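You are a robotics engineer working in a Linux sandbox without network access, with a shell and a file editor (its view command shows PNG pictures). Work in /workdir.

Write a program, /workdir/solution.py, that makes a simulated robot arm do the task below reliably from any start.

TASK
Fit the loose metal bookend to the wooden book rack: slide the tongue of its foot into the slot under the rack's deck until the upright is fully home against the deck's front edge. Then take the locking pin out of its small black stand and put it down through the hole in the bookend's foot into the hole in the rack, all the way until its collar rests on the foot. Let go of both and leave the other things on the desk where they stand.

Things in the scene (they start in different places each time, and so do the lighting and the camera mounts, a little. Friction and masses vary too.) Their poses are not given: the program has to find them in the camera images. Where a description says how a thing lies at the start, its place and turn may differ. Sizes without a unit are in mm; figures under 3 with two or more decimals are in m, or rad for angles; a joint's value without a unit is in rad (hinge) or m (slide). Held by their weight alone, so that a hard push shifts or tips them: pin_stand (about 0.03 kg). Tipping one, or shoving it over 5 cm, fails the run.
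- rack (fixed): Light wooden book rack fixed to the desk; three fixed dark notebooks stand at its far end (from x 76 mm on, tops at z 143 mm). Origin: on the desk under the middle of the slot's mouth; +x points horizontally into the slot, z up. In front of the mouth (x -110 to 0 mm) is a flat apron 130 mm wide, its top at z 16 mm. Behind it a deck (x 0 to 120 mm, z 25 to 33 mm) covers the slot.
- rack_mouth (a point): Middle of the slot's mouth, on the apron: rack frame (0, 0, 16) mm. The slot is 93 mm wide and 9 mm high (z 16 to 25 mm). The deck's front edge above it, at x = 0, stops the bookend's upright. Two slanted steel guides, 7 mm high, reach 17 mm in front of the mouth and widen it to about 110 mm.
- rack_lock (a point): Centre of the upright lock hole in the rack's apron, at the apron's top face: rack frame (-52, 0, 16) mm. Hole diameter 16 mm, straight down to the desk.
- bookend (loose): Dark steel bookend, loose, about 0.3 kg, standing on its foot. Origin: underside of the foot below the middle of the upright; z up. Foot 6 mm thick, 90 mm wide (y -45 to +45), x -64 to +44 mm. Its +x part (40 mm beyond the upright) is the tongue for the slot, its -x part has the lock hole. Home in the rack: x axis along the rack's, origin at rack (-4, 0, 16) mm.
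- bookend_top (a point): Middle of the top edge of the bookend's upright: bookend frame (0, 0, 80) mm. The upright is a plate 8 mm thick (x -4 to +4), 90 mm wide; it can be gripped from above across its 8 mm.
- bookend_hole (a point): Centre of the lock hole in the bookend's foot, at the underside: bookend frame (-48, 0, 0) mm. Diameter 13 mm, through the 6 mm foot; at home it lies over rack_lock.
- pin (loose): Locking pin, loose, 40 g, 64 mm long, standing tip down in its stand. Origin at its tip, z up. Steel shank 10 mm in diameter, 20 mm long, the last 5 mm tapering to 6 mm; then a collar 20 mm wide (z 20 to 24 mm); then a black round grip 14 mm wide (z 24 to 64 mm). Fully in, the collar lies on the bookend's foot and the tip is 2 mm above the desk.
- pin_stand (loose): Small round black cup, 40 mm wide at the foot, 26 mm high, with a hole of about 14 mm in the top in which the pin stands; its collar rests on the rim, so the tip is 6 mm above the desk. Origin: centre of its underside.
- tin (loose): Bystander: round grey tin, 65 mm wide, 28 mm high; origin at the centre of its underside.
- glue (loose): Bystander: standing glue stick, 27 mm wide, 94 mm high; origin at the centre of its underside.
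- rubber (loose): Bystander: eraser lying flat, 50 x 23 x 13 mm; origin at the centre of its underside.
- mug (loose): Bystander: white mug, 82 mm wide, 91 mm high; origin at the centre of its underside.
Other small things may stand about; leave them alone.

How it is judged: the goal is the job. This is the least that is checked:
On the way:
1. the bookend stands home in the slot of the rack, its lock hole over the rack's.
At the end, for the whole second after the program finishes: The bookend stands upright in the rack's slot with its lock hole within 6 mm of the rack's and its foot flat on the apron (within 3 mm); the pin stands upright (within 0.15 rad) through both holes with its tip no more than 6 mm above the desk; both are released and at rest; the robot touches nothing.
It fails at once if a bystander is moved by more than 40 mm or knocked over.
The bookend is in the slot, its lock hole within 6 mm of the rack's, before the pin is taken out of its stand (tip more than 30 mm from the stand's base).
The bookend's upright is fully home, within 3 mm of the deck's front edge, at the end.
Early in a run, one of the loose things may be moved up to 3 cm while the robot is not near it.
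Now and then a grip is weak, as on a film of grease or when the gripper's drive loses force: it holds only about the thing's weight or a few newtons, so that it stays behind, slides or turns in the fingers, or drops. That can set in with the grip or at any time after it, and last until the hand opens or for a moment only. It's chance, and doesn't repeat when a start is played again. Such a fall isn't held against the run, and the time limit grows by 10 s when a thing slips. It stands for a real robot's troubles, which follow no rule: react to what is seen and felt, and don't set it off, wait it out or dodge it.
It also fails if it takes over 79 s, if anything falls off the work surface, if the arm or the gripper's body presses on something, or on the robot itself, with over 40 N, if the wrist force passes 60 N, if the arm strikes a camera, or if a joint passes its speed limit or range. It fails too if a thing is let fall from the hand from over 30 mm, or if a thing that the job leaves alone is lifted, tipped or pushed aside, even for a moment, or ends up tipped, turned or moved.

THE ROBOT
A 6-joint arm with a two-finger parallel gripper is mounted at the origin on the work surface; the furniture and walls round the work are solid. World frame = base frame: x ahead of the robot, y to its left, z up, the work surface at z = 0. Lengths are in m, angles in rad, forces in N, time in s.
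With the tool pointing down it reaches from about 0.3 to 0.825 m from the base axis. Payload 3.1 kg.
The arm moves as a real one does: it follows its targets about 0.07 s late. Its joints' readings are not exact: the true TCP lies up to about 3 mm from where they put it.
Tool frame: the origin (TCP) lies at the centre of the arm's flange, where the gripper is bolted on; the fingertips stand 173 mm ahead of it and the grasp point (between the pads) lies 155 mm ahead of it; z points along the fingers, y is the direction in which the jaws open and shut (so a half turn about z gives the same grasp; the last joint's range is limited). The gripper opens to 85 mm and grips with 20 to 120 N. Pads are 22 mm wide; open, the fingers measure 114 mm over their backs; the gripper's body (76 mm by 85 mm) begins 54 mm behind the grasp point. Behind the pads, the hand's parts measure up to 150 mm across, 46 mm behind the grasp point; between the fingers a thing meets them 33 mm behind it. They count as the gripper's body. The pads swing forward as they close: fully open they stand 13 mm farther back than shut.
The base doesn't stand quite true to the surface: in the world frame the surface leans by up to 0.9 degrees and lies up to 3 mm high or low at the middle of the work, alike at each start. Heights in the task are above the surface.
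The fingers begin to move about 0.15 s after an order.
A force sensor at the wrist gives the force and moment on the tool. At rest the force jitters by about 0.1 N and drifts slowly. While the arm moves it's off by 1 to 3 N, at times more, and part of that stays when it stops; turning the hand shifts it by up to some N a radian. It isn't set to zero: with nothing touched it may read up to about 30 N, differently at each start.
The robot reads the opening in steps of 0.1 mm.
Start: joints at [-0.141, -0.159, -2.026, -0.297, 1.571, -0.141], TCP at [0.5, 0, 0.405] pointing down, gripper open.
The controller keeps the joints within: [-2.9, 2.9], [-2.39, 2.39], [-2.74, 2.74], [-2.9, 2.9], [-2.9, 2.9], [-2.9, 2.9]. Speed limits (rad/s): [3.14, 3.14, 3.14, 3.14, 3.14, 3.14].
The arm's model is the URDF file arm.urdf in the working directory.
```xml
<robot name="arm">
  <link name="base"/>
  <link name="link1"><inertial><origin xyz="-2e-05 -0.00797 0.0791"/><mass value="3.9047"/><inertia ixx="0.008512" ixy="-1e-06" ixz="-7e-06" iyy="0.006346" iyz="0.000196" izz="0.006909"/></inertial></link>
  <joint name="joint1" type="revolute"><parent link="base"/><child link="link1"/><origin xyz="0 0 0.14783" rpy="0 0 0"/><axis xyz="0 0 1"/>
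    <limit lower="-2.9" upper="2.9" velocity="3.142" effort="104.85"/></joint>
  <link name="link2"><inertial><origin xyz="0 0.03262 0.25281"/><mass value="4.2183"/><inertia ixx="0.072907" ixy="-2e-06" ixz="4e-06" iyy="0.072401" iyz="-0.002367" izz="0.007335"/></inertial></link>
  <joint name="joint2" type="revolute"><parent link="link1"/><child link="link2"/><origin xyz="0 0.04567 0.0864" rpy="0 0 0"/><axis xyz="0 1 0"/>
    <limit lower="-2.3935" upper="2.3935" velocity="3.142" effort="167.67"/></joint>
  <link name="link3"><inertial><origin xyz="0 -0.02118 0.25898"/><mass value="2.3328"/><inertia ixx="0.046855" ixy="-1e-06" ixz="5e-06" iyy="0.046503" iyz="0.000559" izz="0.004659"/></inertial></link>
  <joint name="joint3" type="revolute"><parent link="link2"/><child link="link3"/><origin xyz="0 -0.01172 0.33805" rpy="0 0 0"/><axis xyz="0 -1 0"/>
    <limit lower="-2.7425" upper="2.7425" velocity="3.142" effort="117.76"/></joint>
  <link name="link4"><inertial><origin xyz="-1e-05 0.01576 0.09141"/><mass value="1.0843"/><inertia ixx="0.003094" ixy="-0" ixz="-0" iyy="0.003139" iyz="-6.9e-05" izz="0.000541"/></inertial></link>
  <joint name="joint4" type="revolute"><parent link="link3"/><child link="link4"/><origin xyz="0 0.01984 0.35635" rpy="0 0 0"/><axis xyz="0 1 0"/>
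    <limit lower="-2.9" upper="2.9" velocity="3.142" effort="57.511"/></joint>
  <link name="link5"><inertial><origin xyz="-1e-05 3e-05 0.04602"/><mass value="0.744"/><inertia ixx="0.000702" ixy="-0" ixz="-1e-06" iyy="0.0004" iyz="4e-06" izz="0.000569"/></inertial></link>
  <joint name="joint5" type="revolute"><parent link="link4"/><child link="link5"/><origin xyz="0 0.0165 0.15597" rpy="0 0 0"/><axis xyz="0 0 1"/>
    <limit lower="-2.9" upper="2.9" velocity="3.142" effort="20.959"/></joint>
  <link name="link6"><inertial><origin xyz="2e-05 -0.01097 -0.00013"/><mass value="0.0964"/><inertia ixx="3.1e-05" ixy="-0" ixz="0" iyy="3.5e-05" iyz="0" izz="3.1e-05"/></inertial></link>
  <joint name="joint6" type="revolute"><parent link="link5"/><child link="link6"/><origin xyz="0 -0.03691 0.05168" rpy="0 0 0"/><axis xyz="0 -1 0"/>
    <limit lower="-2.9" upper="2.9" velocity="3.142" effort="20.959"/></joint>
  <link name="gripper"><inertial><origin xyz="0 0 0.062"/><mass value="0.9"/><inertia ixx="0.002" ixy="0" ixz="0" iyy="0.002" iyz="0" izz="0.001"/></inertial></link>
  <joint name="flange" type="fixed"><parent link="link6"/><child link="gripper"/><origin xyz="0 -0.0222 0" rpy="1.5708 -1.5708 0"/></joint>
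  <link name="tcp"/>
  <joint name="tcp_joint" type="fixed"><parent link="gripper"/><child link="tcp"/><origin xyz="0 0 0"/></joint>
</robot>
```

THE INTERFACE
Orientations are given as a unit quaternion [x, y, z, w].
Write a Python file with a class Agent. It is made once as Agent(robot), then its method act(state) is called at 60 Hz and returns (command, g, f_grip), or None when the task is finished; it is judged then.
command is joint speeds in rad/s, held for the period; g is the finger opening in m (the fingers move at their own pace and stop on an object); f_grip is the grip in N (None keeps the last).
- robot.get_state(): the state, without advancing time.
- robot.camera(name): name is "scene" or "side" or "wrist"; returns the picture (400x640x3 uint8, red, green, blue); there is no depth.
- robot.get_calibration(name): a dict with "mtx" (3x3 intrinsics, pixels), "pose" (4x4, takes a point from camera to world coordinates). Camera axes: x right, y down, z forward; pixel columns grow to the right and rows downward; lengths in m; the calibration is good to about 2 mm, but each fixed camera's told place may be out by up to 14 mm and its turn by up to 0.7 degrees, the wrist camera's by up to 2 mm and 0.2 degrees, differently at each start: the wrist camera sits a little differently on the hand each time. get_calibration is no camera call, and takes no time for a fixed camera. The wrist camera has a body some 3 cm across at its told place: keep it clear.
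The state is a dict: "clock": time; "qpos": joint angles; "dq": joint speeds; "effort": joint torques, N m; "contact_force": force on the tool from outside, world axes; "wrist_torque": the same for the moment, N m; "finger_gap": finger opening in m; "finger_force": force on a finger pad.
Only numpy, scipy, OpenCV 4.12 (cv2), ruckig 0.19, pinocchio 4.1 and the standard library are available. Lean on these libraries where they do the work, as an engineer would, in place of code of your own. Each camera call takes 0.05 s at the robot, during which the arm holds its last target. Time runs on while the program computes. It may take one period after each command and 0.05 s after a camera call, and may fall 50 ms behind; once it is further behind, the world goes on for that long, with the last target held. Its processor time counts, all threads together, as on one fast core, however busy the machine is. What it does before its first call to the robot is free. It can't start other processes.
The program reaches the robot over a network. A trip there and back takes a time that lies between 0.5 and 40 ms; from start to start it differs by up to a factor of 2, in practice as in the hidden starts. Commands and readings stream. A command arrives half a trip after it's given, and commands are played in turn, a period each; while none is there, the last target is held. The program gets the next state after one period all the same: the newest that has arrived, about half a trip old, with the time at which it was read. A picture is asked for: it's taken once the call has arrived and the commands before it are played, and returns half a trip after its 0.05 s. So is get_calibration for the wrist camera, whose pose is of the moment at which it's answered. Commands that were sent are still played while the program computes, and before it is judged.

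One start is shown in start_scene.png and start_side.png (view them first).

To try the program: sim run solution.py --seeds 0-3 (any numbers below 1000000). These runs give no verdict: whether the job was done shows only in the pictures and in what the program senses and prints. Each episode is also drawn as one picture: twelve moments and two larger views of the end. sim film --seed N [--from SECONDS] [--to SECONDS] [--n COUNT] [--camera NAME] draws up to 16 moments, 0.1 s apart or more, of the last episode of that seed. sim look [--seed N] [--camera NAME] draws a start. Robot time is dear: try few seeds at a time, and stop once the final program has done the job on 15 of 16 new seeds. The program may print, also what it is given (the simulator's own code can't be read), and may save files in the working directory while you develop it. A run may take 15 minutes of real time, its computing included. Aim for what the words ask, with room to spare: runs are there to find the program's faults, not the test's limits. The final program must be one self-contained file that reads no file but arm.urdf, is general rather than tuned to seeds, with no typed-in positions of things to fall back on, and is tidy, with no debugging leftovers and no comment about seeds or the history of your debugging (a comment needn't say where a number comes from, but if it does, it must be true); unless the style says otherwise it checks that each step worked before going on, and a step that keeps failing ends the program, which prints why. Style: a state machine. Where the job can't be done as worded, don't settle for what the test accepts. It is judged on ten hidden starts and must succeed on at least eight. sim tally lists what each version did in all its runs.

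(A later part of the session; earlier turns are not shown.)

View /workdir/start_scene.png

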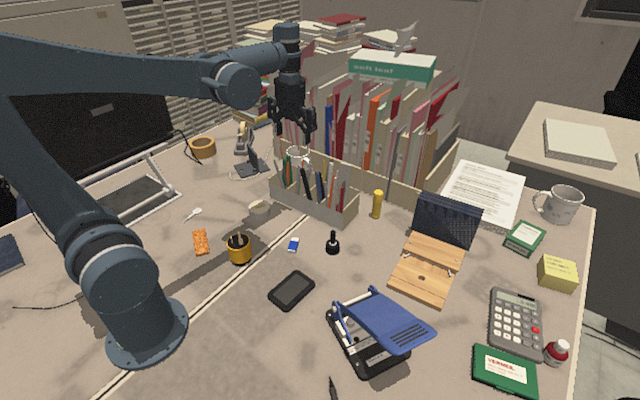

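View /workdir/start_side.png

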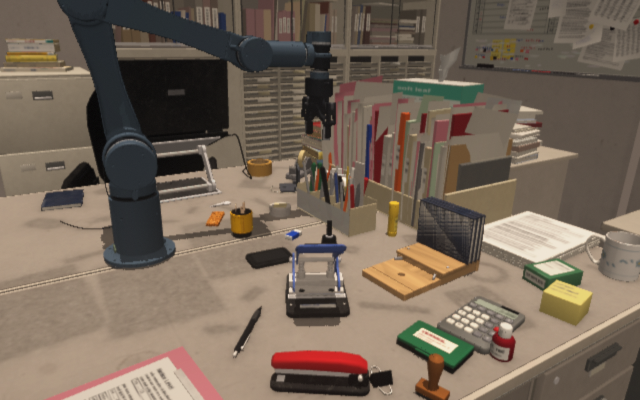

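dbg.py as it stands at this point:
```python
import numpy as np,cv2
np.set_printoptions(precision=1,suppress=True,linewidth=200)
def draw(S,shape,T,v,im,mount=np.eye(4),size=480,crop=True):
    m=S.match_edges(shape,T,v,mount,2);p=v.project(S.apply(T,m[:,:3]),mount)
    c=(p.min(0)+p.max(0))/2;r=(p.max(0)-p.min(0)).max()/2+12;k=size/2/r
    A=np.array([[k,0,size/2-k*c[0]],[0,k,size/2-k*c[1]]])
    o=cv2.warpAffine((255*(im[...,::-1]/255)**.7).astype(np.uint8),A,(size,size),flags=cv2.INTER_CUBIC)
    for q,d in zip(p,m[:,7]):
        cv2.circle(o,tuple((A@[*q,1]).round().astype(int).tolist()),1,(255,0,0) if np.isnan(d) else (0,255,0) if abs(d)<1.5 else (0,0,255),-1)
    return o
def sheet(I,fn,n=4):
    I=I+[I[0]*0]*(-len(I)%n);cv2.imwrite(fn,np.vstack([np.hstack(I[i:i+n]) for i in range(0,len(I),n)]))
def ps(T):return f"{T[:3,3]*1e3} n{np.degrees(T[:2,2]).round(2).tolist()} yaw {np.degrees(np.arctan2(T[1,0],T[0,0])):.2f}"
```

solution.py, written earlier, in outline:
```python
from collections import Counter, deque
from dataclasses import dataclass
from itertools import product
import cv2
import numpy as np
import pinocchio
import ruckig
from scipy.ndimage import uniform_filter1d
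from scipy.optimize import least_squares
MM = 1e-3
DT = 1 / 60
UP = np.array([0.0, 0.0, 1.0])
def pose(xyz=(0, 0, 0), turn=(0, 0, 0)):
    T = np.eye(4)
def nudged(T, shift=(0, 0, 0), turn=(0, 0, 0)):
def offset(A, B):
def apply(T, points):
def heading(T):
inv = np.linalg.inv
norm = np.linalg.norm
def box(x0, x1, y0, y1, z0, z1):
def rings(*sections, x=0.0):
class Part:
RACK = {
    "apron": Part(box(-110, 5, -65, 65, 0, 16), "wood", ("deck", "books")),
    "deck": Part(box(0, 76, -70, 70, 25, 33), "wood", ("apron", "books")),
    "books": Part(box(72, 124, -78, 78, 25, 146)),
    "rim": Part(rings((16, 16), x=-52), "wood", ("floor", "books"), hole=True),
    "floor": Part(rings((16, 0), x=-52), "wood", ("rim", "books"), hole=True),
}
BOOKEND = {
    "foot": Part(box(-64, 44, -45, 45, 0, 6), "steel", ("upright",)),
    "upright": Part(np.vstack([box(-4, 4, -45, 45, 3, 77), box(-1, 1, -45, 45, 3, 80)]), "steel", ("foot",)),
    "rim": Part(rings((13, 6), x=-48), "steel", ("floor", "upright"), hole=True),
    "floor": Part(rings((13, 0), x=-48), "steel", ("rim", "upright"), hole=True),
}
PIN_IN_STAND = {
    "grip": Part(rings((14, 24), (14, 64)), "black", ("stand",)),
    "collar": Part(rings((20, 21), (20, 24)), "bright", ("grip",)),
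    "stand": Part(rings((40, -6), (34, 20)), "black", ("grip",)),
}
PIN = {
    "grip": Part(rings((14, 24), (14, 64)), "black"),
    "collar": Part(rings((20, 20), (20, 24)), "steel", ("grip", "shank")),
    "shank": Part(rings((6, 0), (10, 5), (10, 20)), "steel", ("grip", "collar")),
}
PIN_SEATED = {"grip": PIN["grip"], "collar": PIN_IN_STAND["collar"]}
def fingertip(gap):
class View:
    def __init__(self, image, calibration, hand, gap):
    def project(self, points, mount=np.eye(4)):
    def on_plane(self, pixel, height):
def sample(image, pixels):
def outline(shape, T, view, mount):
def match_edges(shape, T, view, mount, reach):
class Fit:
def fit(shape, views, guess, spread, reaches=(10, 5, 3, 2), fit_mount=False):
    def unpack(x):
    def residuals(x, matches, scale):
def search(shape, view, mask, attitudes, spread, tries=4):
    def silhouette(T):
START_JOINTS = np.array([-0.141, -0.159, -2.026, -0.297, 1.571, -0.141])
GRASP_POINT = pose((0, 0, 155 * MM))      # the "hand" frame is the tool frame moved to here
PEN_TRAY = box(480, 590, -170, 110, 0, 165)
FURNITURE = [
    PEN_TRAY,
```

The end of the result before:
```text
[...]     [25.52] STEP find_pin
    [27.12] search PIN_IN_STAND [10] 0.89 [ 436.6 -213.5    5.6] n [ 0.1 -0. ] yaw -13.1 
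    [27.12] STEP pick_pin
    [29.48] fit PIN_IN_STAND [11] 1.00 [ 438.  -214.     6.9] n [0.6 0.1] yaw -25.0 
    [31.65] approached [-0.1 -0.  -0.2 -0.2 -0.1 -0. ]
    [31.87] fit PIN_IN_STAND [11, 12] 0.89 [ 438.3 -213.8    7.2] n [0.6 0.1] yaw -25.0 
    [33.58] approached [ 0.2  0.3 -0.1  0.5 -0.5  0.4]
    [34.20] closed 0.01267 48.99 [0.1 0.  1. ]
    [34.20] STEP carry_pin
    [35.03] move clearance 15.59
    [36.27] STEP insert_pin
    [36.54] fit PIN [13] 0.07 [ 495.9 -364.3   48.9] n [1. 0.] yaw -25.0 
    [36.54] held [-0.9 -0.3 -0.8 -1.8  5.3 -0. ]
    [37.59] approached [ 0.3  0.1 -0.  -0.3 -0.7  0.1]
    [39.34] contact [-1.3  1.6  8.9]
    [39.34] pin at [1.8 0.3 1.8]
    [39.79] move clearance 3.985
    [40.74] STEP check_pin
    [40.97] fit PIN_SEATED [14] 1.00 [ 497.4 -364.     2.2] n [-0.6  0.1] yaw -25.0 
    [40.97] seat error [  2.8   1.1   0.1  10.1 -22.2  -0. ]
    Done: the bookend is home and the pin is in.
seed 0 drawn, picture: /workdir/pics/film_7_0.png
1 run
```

```bash
cd /workdir; cat >> dbg.py <<'E'
def load(s):
    import pickle
    R=dict(views=[],fits=[],ticks=[],log=[])
    with open(f'd/s{s}.pkl','rb') as f:
        while 1:
            try:r=pickle.load(f)
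            except EOFError:return R
            for k in R:R[k]+=r[k]
if __name__=='__main__':
    import sys,solution as S
    R=load(sys.argv[2])
    if sys.argv[1]=='v':
        I=[]
        for i in map(int,sys.argv[3:]):
            v=S.View(*R['views'][i]);o=cv2.resize((255*(R['views'][i][0][...,::-1]/255)**.7).astype(np.uint8),None,fx=1.5,fy=1.5,interpolation=cv2.INTER_CUBIC)
            cv2.drawContours(o,cv2.findContours(cv2.resize(1-v.free,None,fx=1.5,fy=1.5),0,1)[0],-1,(255,0,255))
            for nm,sh,ids,T,sc,mo in R['fits']:
                if i in ids and sc>0:
                    m=S.match_edges({k:S.Part(**p) for k,p in sh.items()},T,v,mo,2)
                    for q,d in zip(v.project(S.apply(T,m[:,:3]),mo),m[:,7]):cv2.circle(o,tuple((q*1.5+.25).round().astype(int).tolist()),1,(255,0,0) if np.isnan(d) else (0,255,0) if abs(d)<1.5 else (0,0,255),-1)
            I.append(o)
        sheet(I,'z.png',2)
    else:
        A=S.Arm();a,b,k=map(float,sys.argv[3:6])
        for st,q,ref,trim,f0 in R['ticks'][::int(k)]:
            if a<st['clock']<b:h=A.hand(st['qpos']);print(f"{st['clock']:.2f}",h[:3,3]*1e3,S.offset(ref,h)*1e3,trim[:3]*1e3,st['contact_force']-f0,f"{st['finger_gap']*1e3:.1f} {st['finger_force']:.0f}")
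E
python dbg.py v 0 7 8 9 12 13 14; python dbg.py t 0 20.4 24.5 4;python dbg.py t 0 37.5 40 4
```

View /workdir/z.png

View /workdir/pics/film_7_0.png

```text
20.46 [ 487.4 -360.4   84.9] [-0.2  0.2  0.1  0.5  0.7  0.7] [0.2 0.  0.6] [ 0. -0.  0.] 6.9 90
20.52 [ 487.6 -360.5   85.1] [-0.1  0.   1.  -0.1 -0.   0.7] [0.2 0.  0.5] [-0.1 -0.1  0.2] 6.9 90
20.59 [ 487.8 -360.7   84.7] [ 0.1 -0.2  1.5 -0.6 -0.6  0.7] [0.2 0.  0.5] [ 0.4 -0.1  0.1] 6.9 90
20.66 [ 487.7 -360.7   83.8] [ 0.1 -0.1  1.4 -0.3 -0.2  0.7] [0.2 0.1 0.5] [ 0.3 -0.2 -0.3] 6.9 90
20.73 [ 487.6 -360.6   82.9] [-0.  -0.   1.2 -0.1  0.   0.8] [0.2 0.1 0.5] [-0.   0.1 -0.3] 6.9 90
20.79 [ 487.5 -360.5   81.9] [-0.1  0.1  1.1  0.3  0.4  0.7] [0.2 0.1 0.6] [-0.1 -0.1 -0. ] 6.9 90
20.86 [ 487.5 -360.5   81.2] [-0.1  0.1  1.1  0.2  0.3  0.8] [0.2 0.1 0.6] [ 0.1 -0.1  0.2] 6.9 90
20.93 [ 487.6 -360.5   80.5] [-0.1  0.   1.2  0.1  0.2  0.7] [0.2 0.1 0.7] [-0.2  0.2  0.5] 6.9 90
20.99 [ 487.9 -360.9   80.4] [ 0.2 -0.3  1.9 -1.2 -0.9  0.7] [0.2 0.1 0.6] [-0.2  0.3  3.2] 6.9 90
21.06 [ 488.2 -361.1   80.2] [ 0.5 -0.6 -0.1 -2.3 -1.9  0.7] [0.2 0.2 0.6] [-0.6  0.8  6.2] 6.9 91
21.12 [ 488.2 -361.2   80.3] [ 0.6 -0.7 -0.6 -2.4 -2.   0.4] [0.1 0.3 0.6] [-0.3  0.8  6.3] 6.9 91
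21.19 [ 488.2 -361.2   80.2] [ 0.6 -0.6 -0.7 -2.  -1.7  0.6] [-0.   0.4  0.6] [ 1.2 -0.2  7. ] 6.9 91
21.26 [ 488.  -360.9   80.1] [ 0.4 -0.4 -0.9 -1.  -0.5  0.8] [-0.1  0.5  0.7] [ 2.  -0.7  9.2] 6.9 91
21.32 [ 487.8 -360.8   80.1] [ 0.1 -0.2 -0.9 -0.4  0.3  1.1] [-0.1  0.5  0.9] [ 1.4 -0.6  8.3] 6.9 91
21.39 [ 487.6 -360.7   80.1] [-0.5  0.1 -0.9  0.1  0.8  2.1] [-0.1  0.5  1.6] [ 1.1 -0.5  7.7] 6.9 91
21.46 [ 487.3 -360.4   80. ] [-2.6  1.3 -1.   1.4  2.2  3.2] [-0.1  0.5  2.2] [ 1.3 -0.2  8.7] 6.9 91
21.52 [ 487.3 -360.4   79.9] [-4.7  2.2 -1.   2.8  3.9  3.7] [0.  0.4 2.9] [-0.1  0.4  7.6] 6.9 91
21.59 [ 488.  -360.9   80.3] [-6.2  2.8 -0.6  5.3  4.6  0.6] [0.4 0.3 3.2] [-0.9  0.3  0.2] 6.9 90
21.66 [ 490.6 -362.    81.3] [-5.7  2.6  0.4  4.8  2.8 -1.1] [0.7 0.1 3.2] [-0.3  0.7 -0.4] 6.9 90
21.73 [ 493.9 -363.7   82.5] [-4.5  1.9  1.6  2.6  0.4 -1.8] [1.  0.1 3. ] [ 0.1 -0.   0.5] 6.9 90
21.79 [ 497.  -364.9   82.9] [-3.5  1.6  2.1  1.3 -1.  -1.7] [1.  0.1 2.7] [0.1 0.5 0.3] 6.9 90
21.86 [ 499.7 -365.9   82.7] [-3.   1.7  1.9  1.  -1.4 -1.4] [0.9 0.1 2.4] [ 0.3 -0.2  0.3] 6.9 90
21.93 [ 502.2 -366.8   82.4] [-2.6  1.8  1.6  0.8 -1.6 -1.1] [0.7 0.1 2.1] [0.1 0.4 0.5] 6.9 90
21.99 [ 503.6 -367.4   81.2] [-3.3  2.2  0.4  2.2  0.6 -0.8] [0.6 0.  1.9] [-0.1 -0.3 -1.5] 6.9 90
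22.06 [ 506.2 -368.4   81.3] [-2.8  2.1  0.6  0.9  0.  -0.5] [ 0.5 -0.   1.9] [-0.2  0.1 -2.6] 6.9 89
22.12 [ 508.4 -369.5   81.3] [-2.7  2.   0.5  0.5 -0.2 -0.5] [ 0.3 -0.1  1.8] [-0.5 -0.2 -2.5] 6.9 89
22.19 [ 510.4 -370.7   81.3] [-2.8  1.8  0.6 -0.3  0.1 -0.4] [ 0.2 -0.1  1.7] [-0.3  0.5 -2.7] 6.9 89
22.26 [ 512.4 -371.8   81.3] [-2.9  1.7  0.6 -0.7  0.1 -0.4] [ 0.  -0.1  1.6] [-0.7  0.2 -2.4] 6.9 89
22.32 [ 514.4 -372.9   81.3] [-3.   1.6  0.6 -0.9  0.  -0.4] [-0.1 -0.1  1.5] [-0.3  0.5 -2.7] 6.9 89
22.39 [ 516.5 -373.9   81.2] [-3.1  1.5  0.6 -1.  -0.1 -0.4] [-0.2 -0.1  1.4] [-0.7  0.5 -2.9] 6.9 89
22.46 [ 518.5 -375.    81.2] [-3.2  1.5  0.6 -1.1 -0.1 -0.4] [-0.3 -0.   1.3] [-0.6  0.6 -2.8] 6.9 89
22.52 [ 520.6 -376.    81.2] [-3.2  1.5  0.6 -1.2 -0.2 -0.3] [-0.4  0.   1.2] [-0.5  0.4 -2.8] 6.9 89
22.59 [ 522.6 -377.    81.2] [-3.3  1.4  0.6 -1.2 -0.3 -0.3] [-0.4  0.1  1.1] [-0.8  0.2 -2.4] 6.9 89
22.66 [ 524.7 -378.    81.2] [-3.3  1.4  0.6 -1.2 -0.3 -0.3] [-0.5  0.1  1. ] [-0.7  0.2 -2.6] 6.9 89
22.73 [ 526.8 -379.    81.1] [-3.4  1.4  0.6 -1.3 -0.4 -0.3] [-0.6  0.2  0.9] [-0.6  0.  -2.4] 6.9 89
22.79 [ 528.9 -380.    81.1] [-3.4  1.4  0.6 -1.3 -0.4 -0.2] [-0.6  0.2  0.8] [-0.3  0.3 -2.5] 6.9 89
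22.86 [ 530.9 -381.    81.1] [-2.6  1.   0.6 -1.3 -0.5 -0.2] [-0.7  0.3  0.7] [ 0.1  0.5 -2.3] 6.9 89
22.93 [ 532.4 -381.7   81.1] [-1.2  0.4  0.6 -1.3 -0.6 -0.1] [-0.7  0.3  0.6] [-0.1  0.3 -1.7] 6.9 89
22.99 [ 532.9 -381.9   81. ] [-0.8  0.2  0.6 -1.2 -0.5 -0.1] [-0.6  0.3  0.5] [-0.3  0.2 -1.6] 6.9 89
23.06 [ 533.  -381.9   81. ] [-0.6  0.1  0.5 -1.2 -0.5 -0.1] [-0.5  0.2  0.5] [-0.4 -0.  -1.1] 6.9 89
23.12 [ 533.2 -382.    81. ] [-0.9  0.3  0.5 -1.1 -0.4 -0.1] [-0.4  0.2  0.4] [-0.4  0.  -0.8] 6.9 90
23.19 [ 533.5 -382.2   81. ] [-1.3  0.4  0.5 -1.  -0.4 -0.2] [-0.3  0.2  0.3] [-0.5  0.1 -0.7] 6.9 90
23.26 [ 534.3 -382.5   80.9] [-1.3  0.4  0.5 -1.  -0.4 -0.1] [-0.3  0.3  0.2] [-0.3  0.1 -0.3] 6.9 90
23.32 [ 535.  -382.9   80.9] [-1.2  0.4  0.4 -0.9 -0.4 -0.1] [-0.3  0.3  0.1] [-0.1  0.2 -0.1] 6.9 90
23.39 [ 535.8 -383.2   80.8] [-1.2  0.4  0.4 -0.8 -0.3 -0.1] [-0.3  0.3  0.1] [-0.1  0.2 -0. ] 6.9 90
23.46 [ 536.4 -383.4   80.6] [-1.3  0.5  0.1 -0.5  0.1 -0. ] [-0.3  0.4  0. ] [-0.   0.1  0.2] 6.9 90
23.52 [ 537.  -383.7   80.4] [-1.4  0.6 -0.1 -0.2  0.4 -0. ] [-0.3  0.4  0. ] [-0.   0.3 -0.1] 6.9 90
23.59 [ 537.7 -384.    80.3] [-1.4  0.6 -0.1 -0.1  0.5 -0. ] [-0.3  0.4  0. ] [0.3 0.1 0.4] 6.9 90
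23.66 [ 538.6 -384.3   80.3] [-1.3  0.7 -0.1  0.3  0.  -0. ] [-0.3  0.4  0.1] [-0.3 -0.1  0.3] 6.9 90
23.73 [ 538.9 -384.5   80. ] [-1.7  0.8 -0.4  0.9  1.2  0.3] [-0.2  0.3  0.1] [-3.9  2.2  3.1] 6.9 90
23.79 [ 539.2 -384.6   79.6] [-2.1  1.  -0.8  1.4  2.4  0.4] [-0.1  0.3  0.3] [-8.2  5.2  6.2] 6.9 90
23.86 [ 539.4 -384.8   79.4] [ 0.  -0.  -1.   1.9  3.8 -0.2] [-0.   0.2  0.6] [-15.4   9.9  11.1] 6.9 91
23.93 [ 539.4 -384.8   79.4] [ 0.  -0.  -1.   2.   3.9 -0.2] [-0.   0.2  0.8] [-14.8   9.2  10.1] 6.9 91
23.99 [ 539.4 -384.8   79.4] [ 0.  -0.  -1.   2.   3.9 -0.2] [-0.   0.2  0.9] [-15.3   9.6  10.8] 6.9 91
24.06 [ 539.4 -384.8   79.4] [ 0.  -0.  -1.   2.   3.9 -0.2] [-0.   0.2  0.9] [-15.4   9.6  10.7] 6.9 91
24.12 [ 539.4 -384.8   79.4] [ 0.  -0.  -1.   2.   3.9 -0.2] [-0.   0.2  0.9] [-15.3   9.6  10.7] 6.9 91
24.19 [ 540.5 -384.5   79.5] [ 1.1  0.2 -0.9  4.5 -0.2 -0.4] [-0.   0.2  0.9] [ 2.3 -1.3  2.3] 11.7 0
24.26 [ 541.2 -384.5   80.7] [ 1.8  0.2  0.2  2.5 -2.6  0.3] [-0.   0.2  0.9] [0.9 0.  3.9] 21.5 0
24.32 [ 540.7 -384.5   80. ] [ 1.3  0.2 -0.4  3.4 -1.5 -0.3] [-0.   0.2  0.9] [-0.8  0.4  2.4] 31.5 0
24.39 [ 541.1 -384.8   80.6] [ 1.7 -0.   0.2  1.8 -3.3 -0.1] [-0.   0.2  0.9] [ 0.2 -0.1  3.7] 39.6 0
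24.46 [ 540.5 -384.3   79.6] [ 1.1  0.4 -0.8  3.  -1.9 -0.2] [-0.   0.2  0.9] [-0.2 -0.2  2.6] 40.0 0
37.56 [ 494.9 -364.1   76.3] [-0.3 -0.1  0.   0.3  0.7 -0.1] [0.5 0.2 0.6] [ 0.3 -0.   0.2] 12.7 49
37.62 [ 494.9 -364.2   76.3] [-0.3 -0.1  0.   0.1  0.5 -0.1] [0.5 0.2 0.6] [ 0.1 -0.2  0.2] 12.7 49
37.69 [ 495.  -364.3   76.5] [-0.1 -0.3  0.2 -0.4 -0.  -0.1] [0.5 0.2 0.6] [ 0.2 -0.2  0.4] 12.7 49
37.76 [ 495.  -364.3   76.4] [-0.2 -0.2  0.3 -0.3  0.1 -0.1] [0.5 0.2 0.6] [-0.   0.1 -0. ] 12.7 49
37.83 [ 495.  -364.3   76.5] [-0.1 -0.3  1.3 -0.4 -0.  -0.1] [0.6 0.3 0.6] [-0.1  0.2  0.1] 12.7 49
37.89 [ 495.2 -364.4   75.9] [ 0.1 -0.4  2.  -0.9 -0.5 -0.1] [0.6 0.3 0.6] [-0.1  0.1  0.4] 12.7 49
37.96 [ 495.3 -364.5   74.8] [ 0.2 -0.5  2.1 -0.8 -0.5 -0.1] [0.5 0.4 0.6] [ 0.2  0.2 -0. ] 12.7 49
38.02 [ 495.4 -364.6   73.9] [ 0.3 -0.6  2.3 -1.1 -0.8 -0.1] [0.5 0.5 0.6] [-0.3  0.3  0.3] 12.7 49
38.09 [ 495.1 -364.3   72.3] [ 0.  -0.3  2.  -0.4 -0.  -0.1] [0.5 0.6 0.6] [0.  0.2 0.2] 12.7 49
38.16 [ 494.9 -364.2   70.9] [-0.2 -0.2  1.8 -0.   0.4 -0.1] [0.5 0.6 0.6] [-0.2  0.1 -0.1] 12.7 49
38.23 [ 494.9 -364.2   69.7] [-0.2 -0.1  1.8 -0.   0.4 -0.1] [0.5 0.6 0.7] [-0.2  0.   0.1] 12.7 49
38.29 [ 494.9 -364.2   68.6] [-0.2 -0.1  1.8 -0.   0.4 -0.1] [0.6 0.7 0.7] [ 0.   0.4 -0.2] 12.7 49
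38.36 [ 494.9 -364.    67.4] [-0.1 -0.   1.9 -0.   0.4  0.1] [0.6 0.7 0.8] [-0.  -0.1  0.1] 12.7 49
38.42 [ 495.2 -363.7   66.2] [ 0.1  0.3  1.9 -0.   0.3  0.7] [0.6 0.6 0.8] [0.1 0.1 0.3] 12.7 49
38.49 [ 495.3 -363.5   65.1] [ 0.3  0.5  1.9  0.5 -0.1  0.9] [0.6 0.6 0.8] [0.  0.3 0.1] 12.7 49
38.56 [ 495.4 -363.4   63.9] [ 0.4  0.6  2.   0.5 -0.2  1. ] [0.5 0.5 0.8] [-0.   0.2 -0. ] 12.7 49
38.62 [ 495.4 -363.5   62.7] [ 0.4  0.6  2.   0.5 -0.2  1. ] [0.5 0.4 0.9] [-0.1  0.  -0.4] 12.7 49
38.69 [ 495.4 -363.5   61.5] [ 0.4  0.6  2.   0.5 -0.3  1. ] [0.4 0.3 0.9] [ 0.2  0.2 -0.4] 12.7 49
38.76 [ 495.4 -363.5   60.4] [ 0.4  0.6  2.   0.5 -0.3  1. ] [0.3 0.2 0.9] [0.3 0.1 0. ] 12.7 49
38.83 [ 495.4 -363.5   59.2] [ 0.4  0.6  2.   0.5 -0.3  0.2] [0.3 0.1 0.9] [-0.   0.4 -0.1] 12.7 49
38.89 [ 495.4 -363.4   58. ] [ 0.4  0.6  2.   0.4 -0.3  0.2] [ 0.2 -0.   0.9] [0. 0. 0.] 12.7 49
38.96 [ 495.4 -363.5   56.8] [ 0.4  0.6  2.   0.4 -0.3  0.2] [ 0.1 -0.1  0.9] [0.3 0.5 0. ] 12.7 49
39.02 [ 495.4 -363.4   55.6] [ 0.4  0.6  2.1  0.4 -0.3  0.2] [ 0.1 -0.2  0.9] [ 0.2  0.3 -0.2] 12.7 49
39.09 [ 495.4 -363.4   54.4] [ 0.4  0.6  2.1  0.4 -0.3  0.2] [ 0.  -0.3  0.9] [-0.1  0.6 -0. ] 12.7 49
39.16 [ 495.4 -363.4   53.2] [ 0.5  0.6  2.1  0.4 -0.3  0.2] [-0.1 -0.4  1. ] [-0.1  0.5 -0.1] 12.7 49
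39.23 [ 495.4 -363.5   52.2] [ 0.6  0.5  2.2  0.1 -0.7  0.2] [-0.1 -0.5  0.9] [-1.4  1.7  5.2] 12.7 49
39.29 [ 496.  -364.    52.2] [ 1.2  0.   3.4 -1.9 -2.8  0.2] [-0.3 -0.6  0.8] [-0.4  0.7  5.1] 12.7 49
39.36 [ 496.5 -364.5   52. ] [ 1.6 -0.4 -0.  -3.6 -4.6  0.3] [-0.5 -0.5  0.7] [-3.4  3.7 13. ] 12.7 50
39.42 [ 496.5 -364.4   52.1] [ 1.6 -0.4 -0.  -3.5 -4.6  0.2] [-0.8 -0.4  0.7] [-0.7  1.2  9.1] 12.7 50
39.49 [ 496.3 -364.3   52.1] [ 1.4 -0.3 -0.  -2.7 -3.7  0.2] [-1.  -0.4  0.7] [ 0.9 -0.5  9. ] 12.7 50
39.56 [ 496.2 -364.3   52.1] [ 1.3 -0.2 -0.  -2.3 -3.2  0.2] [-1.  -0.4  0.7] [ 1.1 -0.5 10. ] 12.7 50
39.62 [ 496.2 -364.3   52.1] [ 1.3 -0.2 -0.  -2.2 -3.2  0.2] [-1.  -0.4  0.7] [ 1.4 -0.6 10.2] 12.7 50
39.69 [ 495.4 -363.5   50.7] [ 0.5  0.6 -1.4  0.5 -0.2  0.2] [-1.  -0.4  0.7] [0.7 0.3 1.1] 17.4 0
39.76 [ 494.4 -362.6   49.3] [-0.5  1.5 -2.8  3.7  3.3  0.2] [-1.  -0.4  0.7] [-0.7  0.2 -0.1] 27.2 0
39.83 [ 494.5 -362.7   49.5] [-0.4  1.4 -2.6  3.4  3.   0.2] [-1.  -0.4  0.7] [ 0.1 -0.1  0.8] 37.2 0
39.89 [ 493.9 -362.7   49. ] [-1.   1.4 -3.1  5.   4.6 -0.5] [-1.  -0.4  0.7] [ 0.2 -0.   0.2] 40.0 0
39.96 [ 493.7 -363.    49.9] [-1.2  1.1 -2.2  4.8  4.5 -1.1] [-1.  -0.4  0.7] [-0.1  0.4  0. ] 40.0 0
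```

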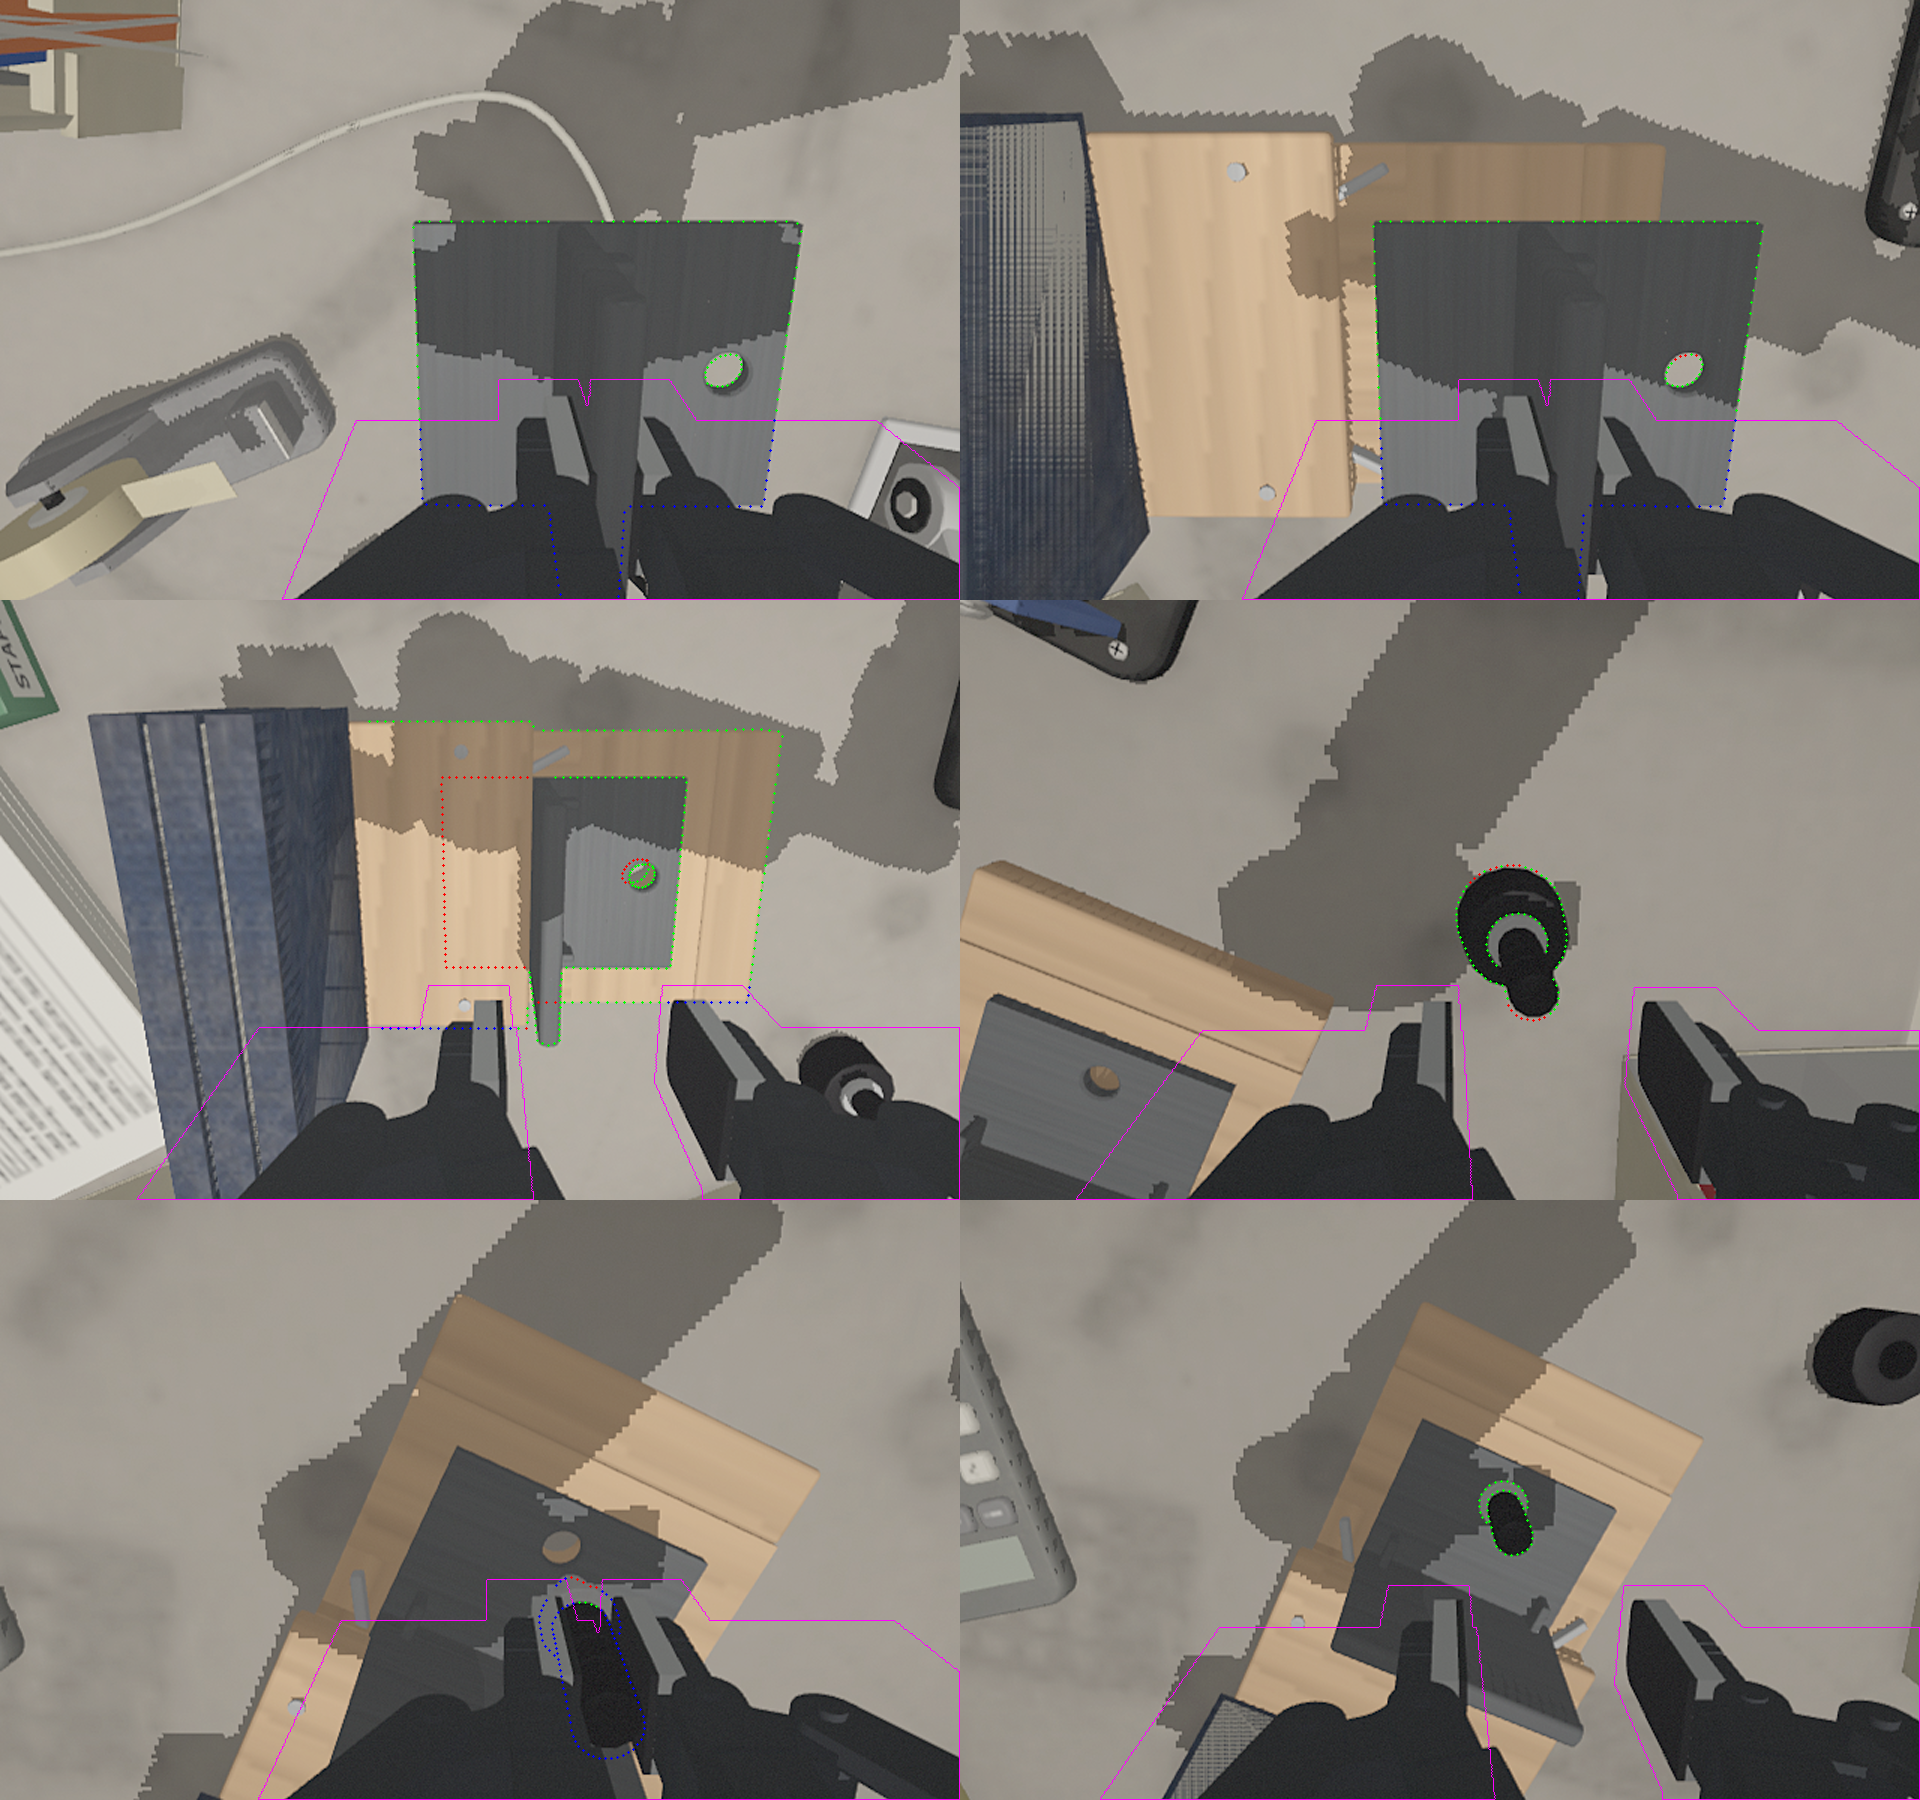

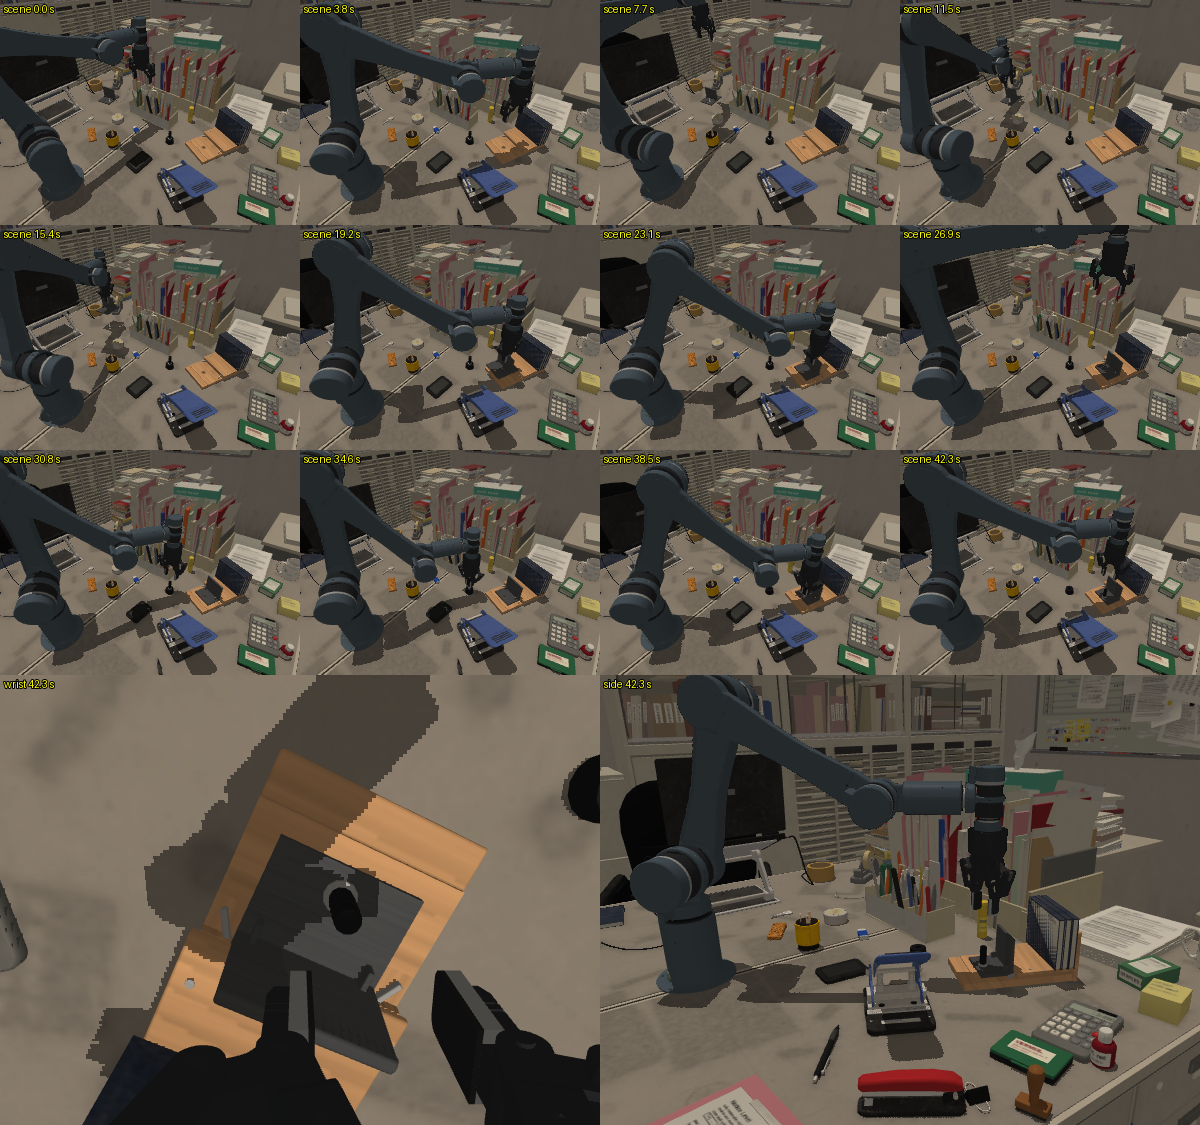

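```bash
cd /workdir; cat > t6.py <<'E'
from dbg import *;import solution as S;from solution import *
R=load(0);W=[View(*v) for v in R['views']]
T=[f for f in R['fits'] if f[2]==[11,12]][0][3];I=[]
for top,st in (([(14,64)],[(40,-6),(34,20)]),([(14,62),(10,64)],[(40,-6),(34,20)]),([(14,62),(10,64)],[(39,-6),(34,20)])):
    sh={"grip": Part(rings((14, 24), *top), "black", ("stand",)),"collar": Part(rings((20, 21), (20, 24)), "bright", ("grip",)),"stand": Part(rings(*st), "black", ("grip",))}
    for s in (sh,{'grip':Part(sh['grip'].points,'black'),'collar':sh['collar']}):
        f=fit(s,W[11:13],T,(.05,.05,.005,.005,.005,.01));print(ps(f.pose),f.score)
        if len(top)>1:I+=[draw(S,s,f.pose,W[i],R['views'][i][0]) for i in (11,12)]
for i in (13,14):
    x,y=(385,280) if i==13 else (368,212)
    I.append(cv2.resize((255*(R['views'][i][0][y-70:y+70,x-70:x+70,::-1]/255)**.6).astype(np.uint8),(480,480),interpolation=cv2.INTER_CUBIC))
sheet(I,'z.png')
v=W[13]
for p in [(11,6.3,18),(11,13,18),(11,-6.3,18),(11,-13,18),(11,-6.3,-19),(7,-20,15),(7,-20,-15),(14,-45,-32),(19,-28,-32)]:print(p,v.project(apply(v.hand,[np.array(p)*MM]))*1.5+(0,1200))
E
python t6.py
```

View /workdir/z.png

```text
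[ 438.1 -213.9    8. ] n[0.49, 0.13] yaw -25.04 0.8648648648648649
[ 437.9 -213.8    6.4] n[0.5, 0.15] yaw -25.03 0.8725490196078431
[ 438.1 -213.9    8.1] n[0.48, 0.21] yaw -25.03 0.9319727891156463
[ 437.9 -213.8    8.1] n[0.53, 0.17] yaw -25.04 0.8910891089108911
[ 437.8 -213.9    8.8] n[0.47, 0.18] yaw -25.03 0.9724137931034482
[ 437.9 -213.8    8.1] n[0.53, 0.17] yaw -25.04 0.8910891089108911
(11, 6.3, 18) [[ 611.7 1591.6]]
(11, 13, 18) [[ 640.1 1591.6]]
(11, -6.3, 18) [[ 558.5 1591.6]]
(11, -13, 18) [[ 530.1 1591.6]]
(11, -6.3, -19) [[ 580.1 1677.5]]
(7, -20, 15) [[ 500.7 1612.7]]
(7, -20, -15) [[ 504.1 1684.4]]
(14, -45, -32) [[ 352.7 1705.4]]
(19, -28, -32) [[ 457.4 1678.3]]
```

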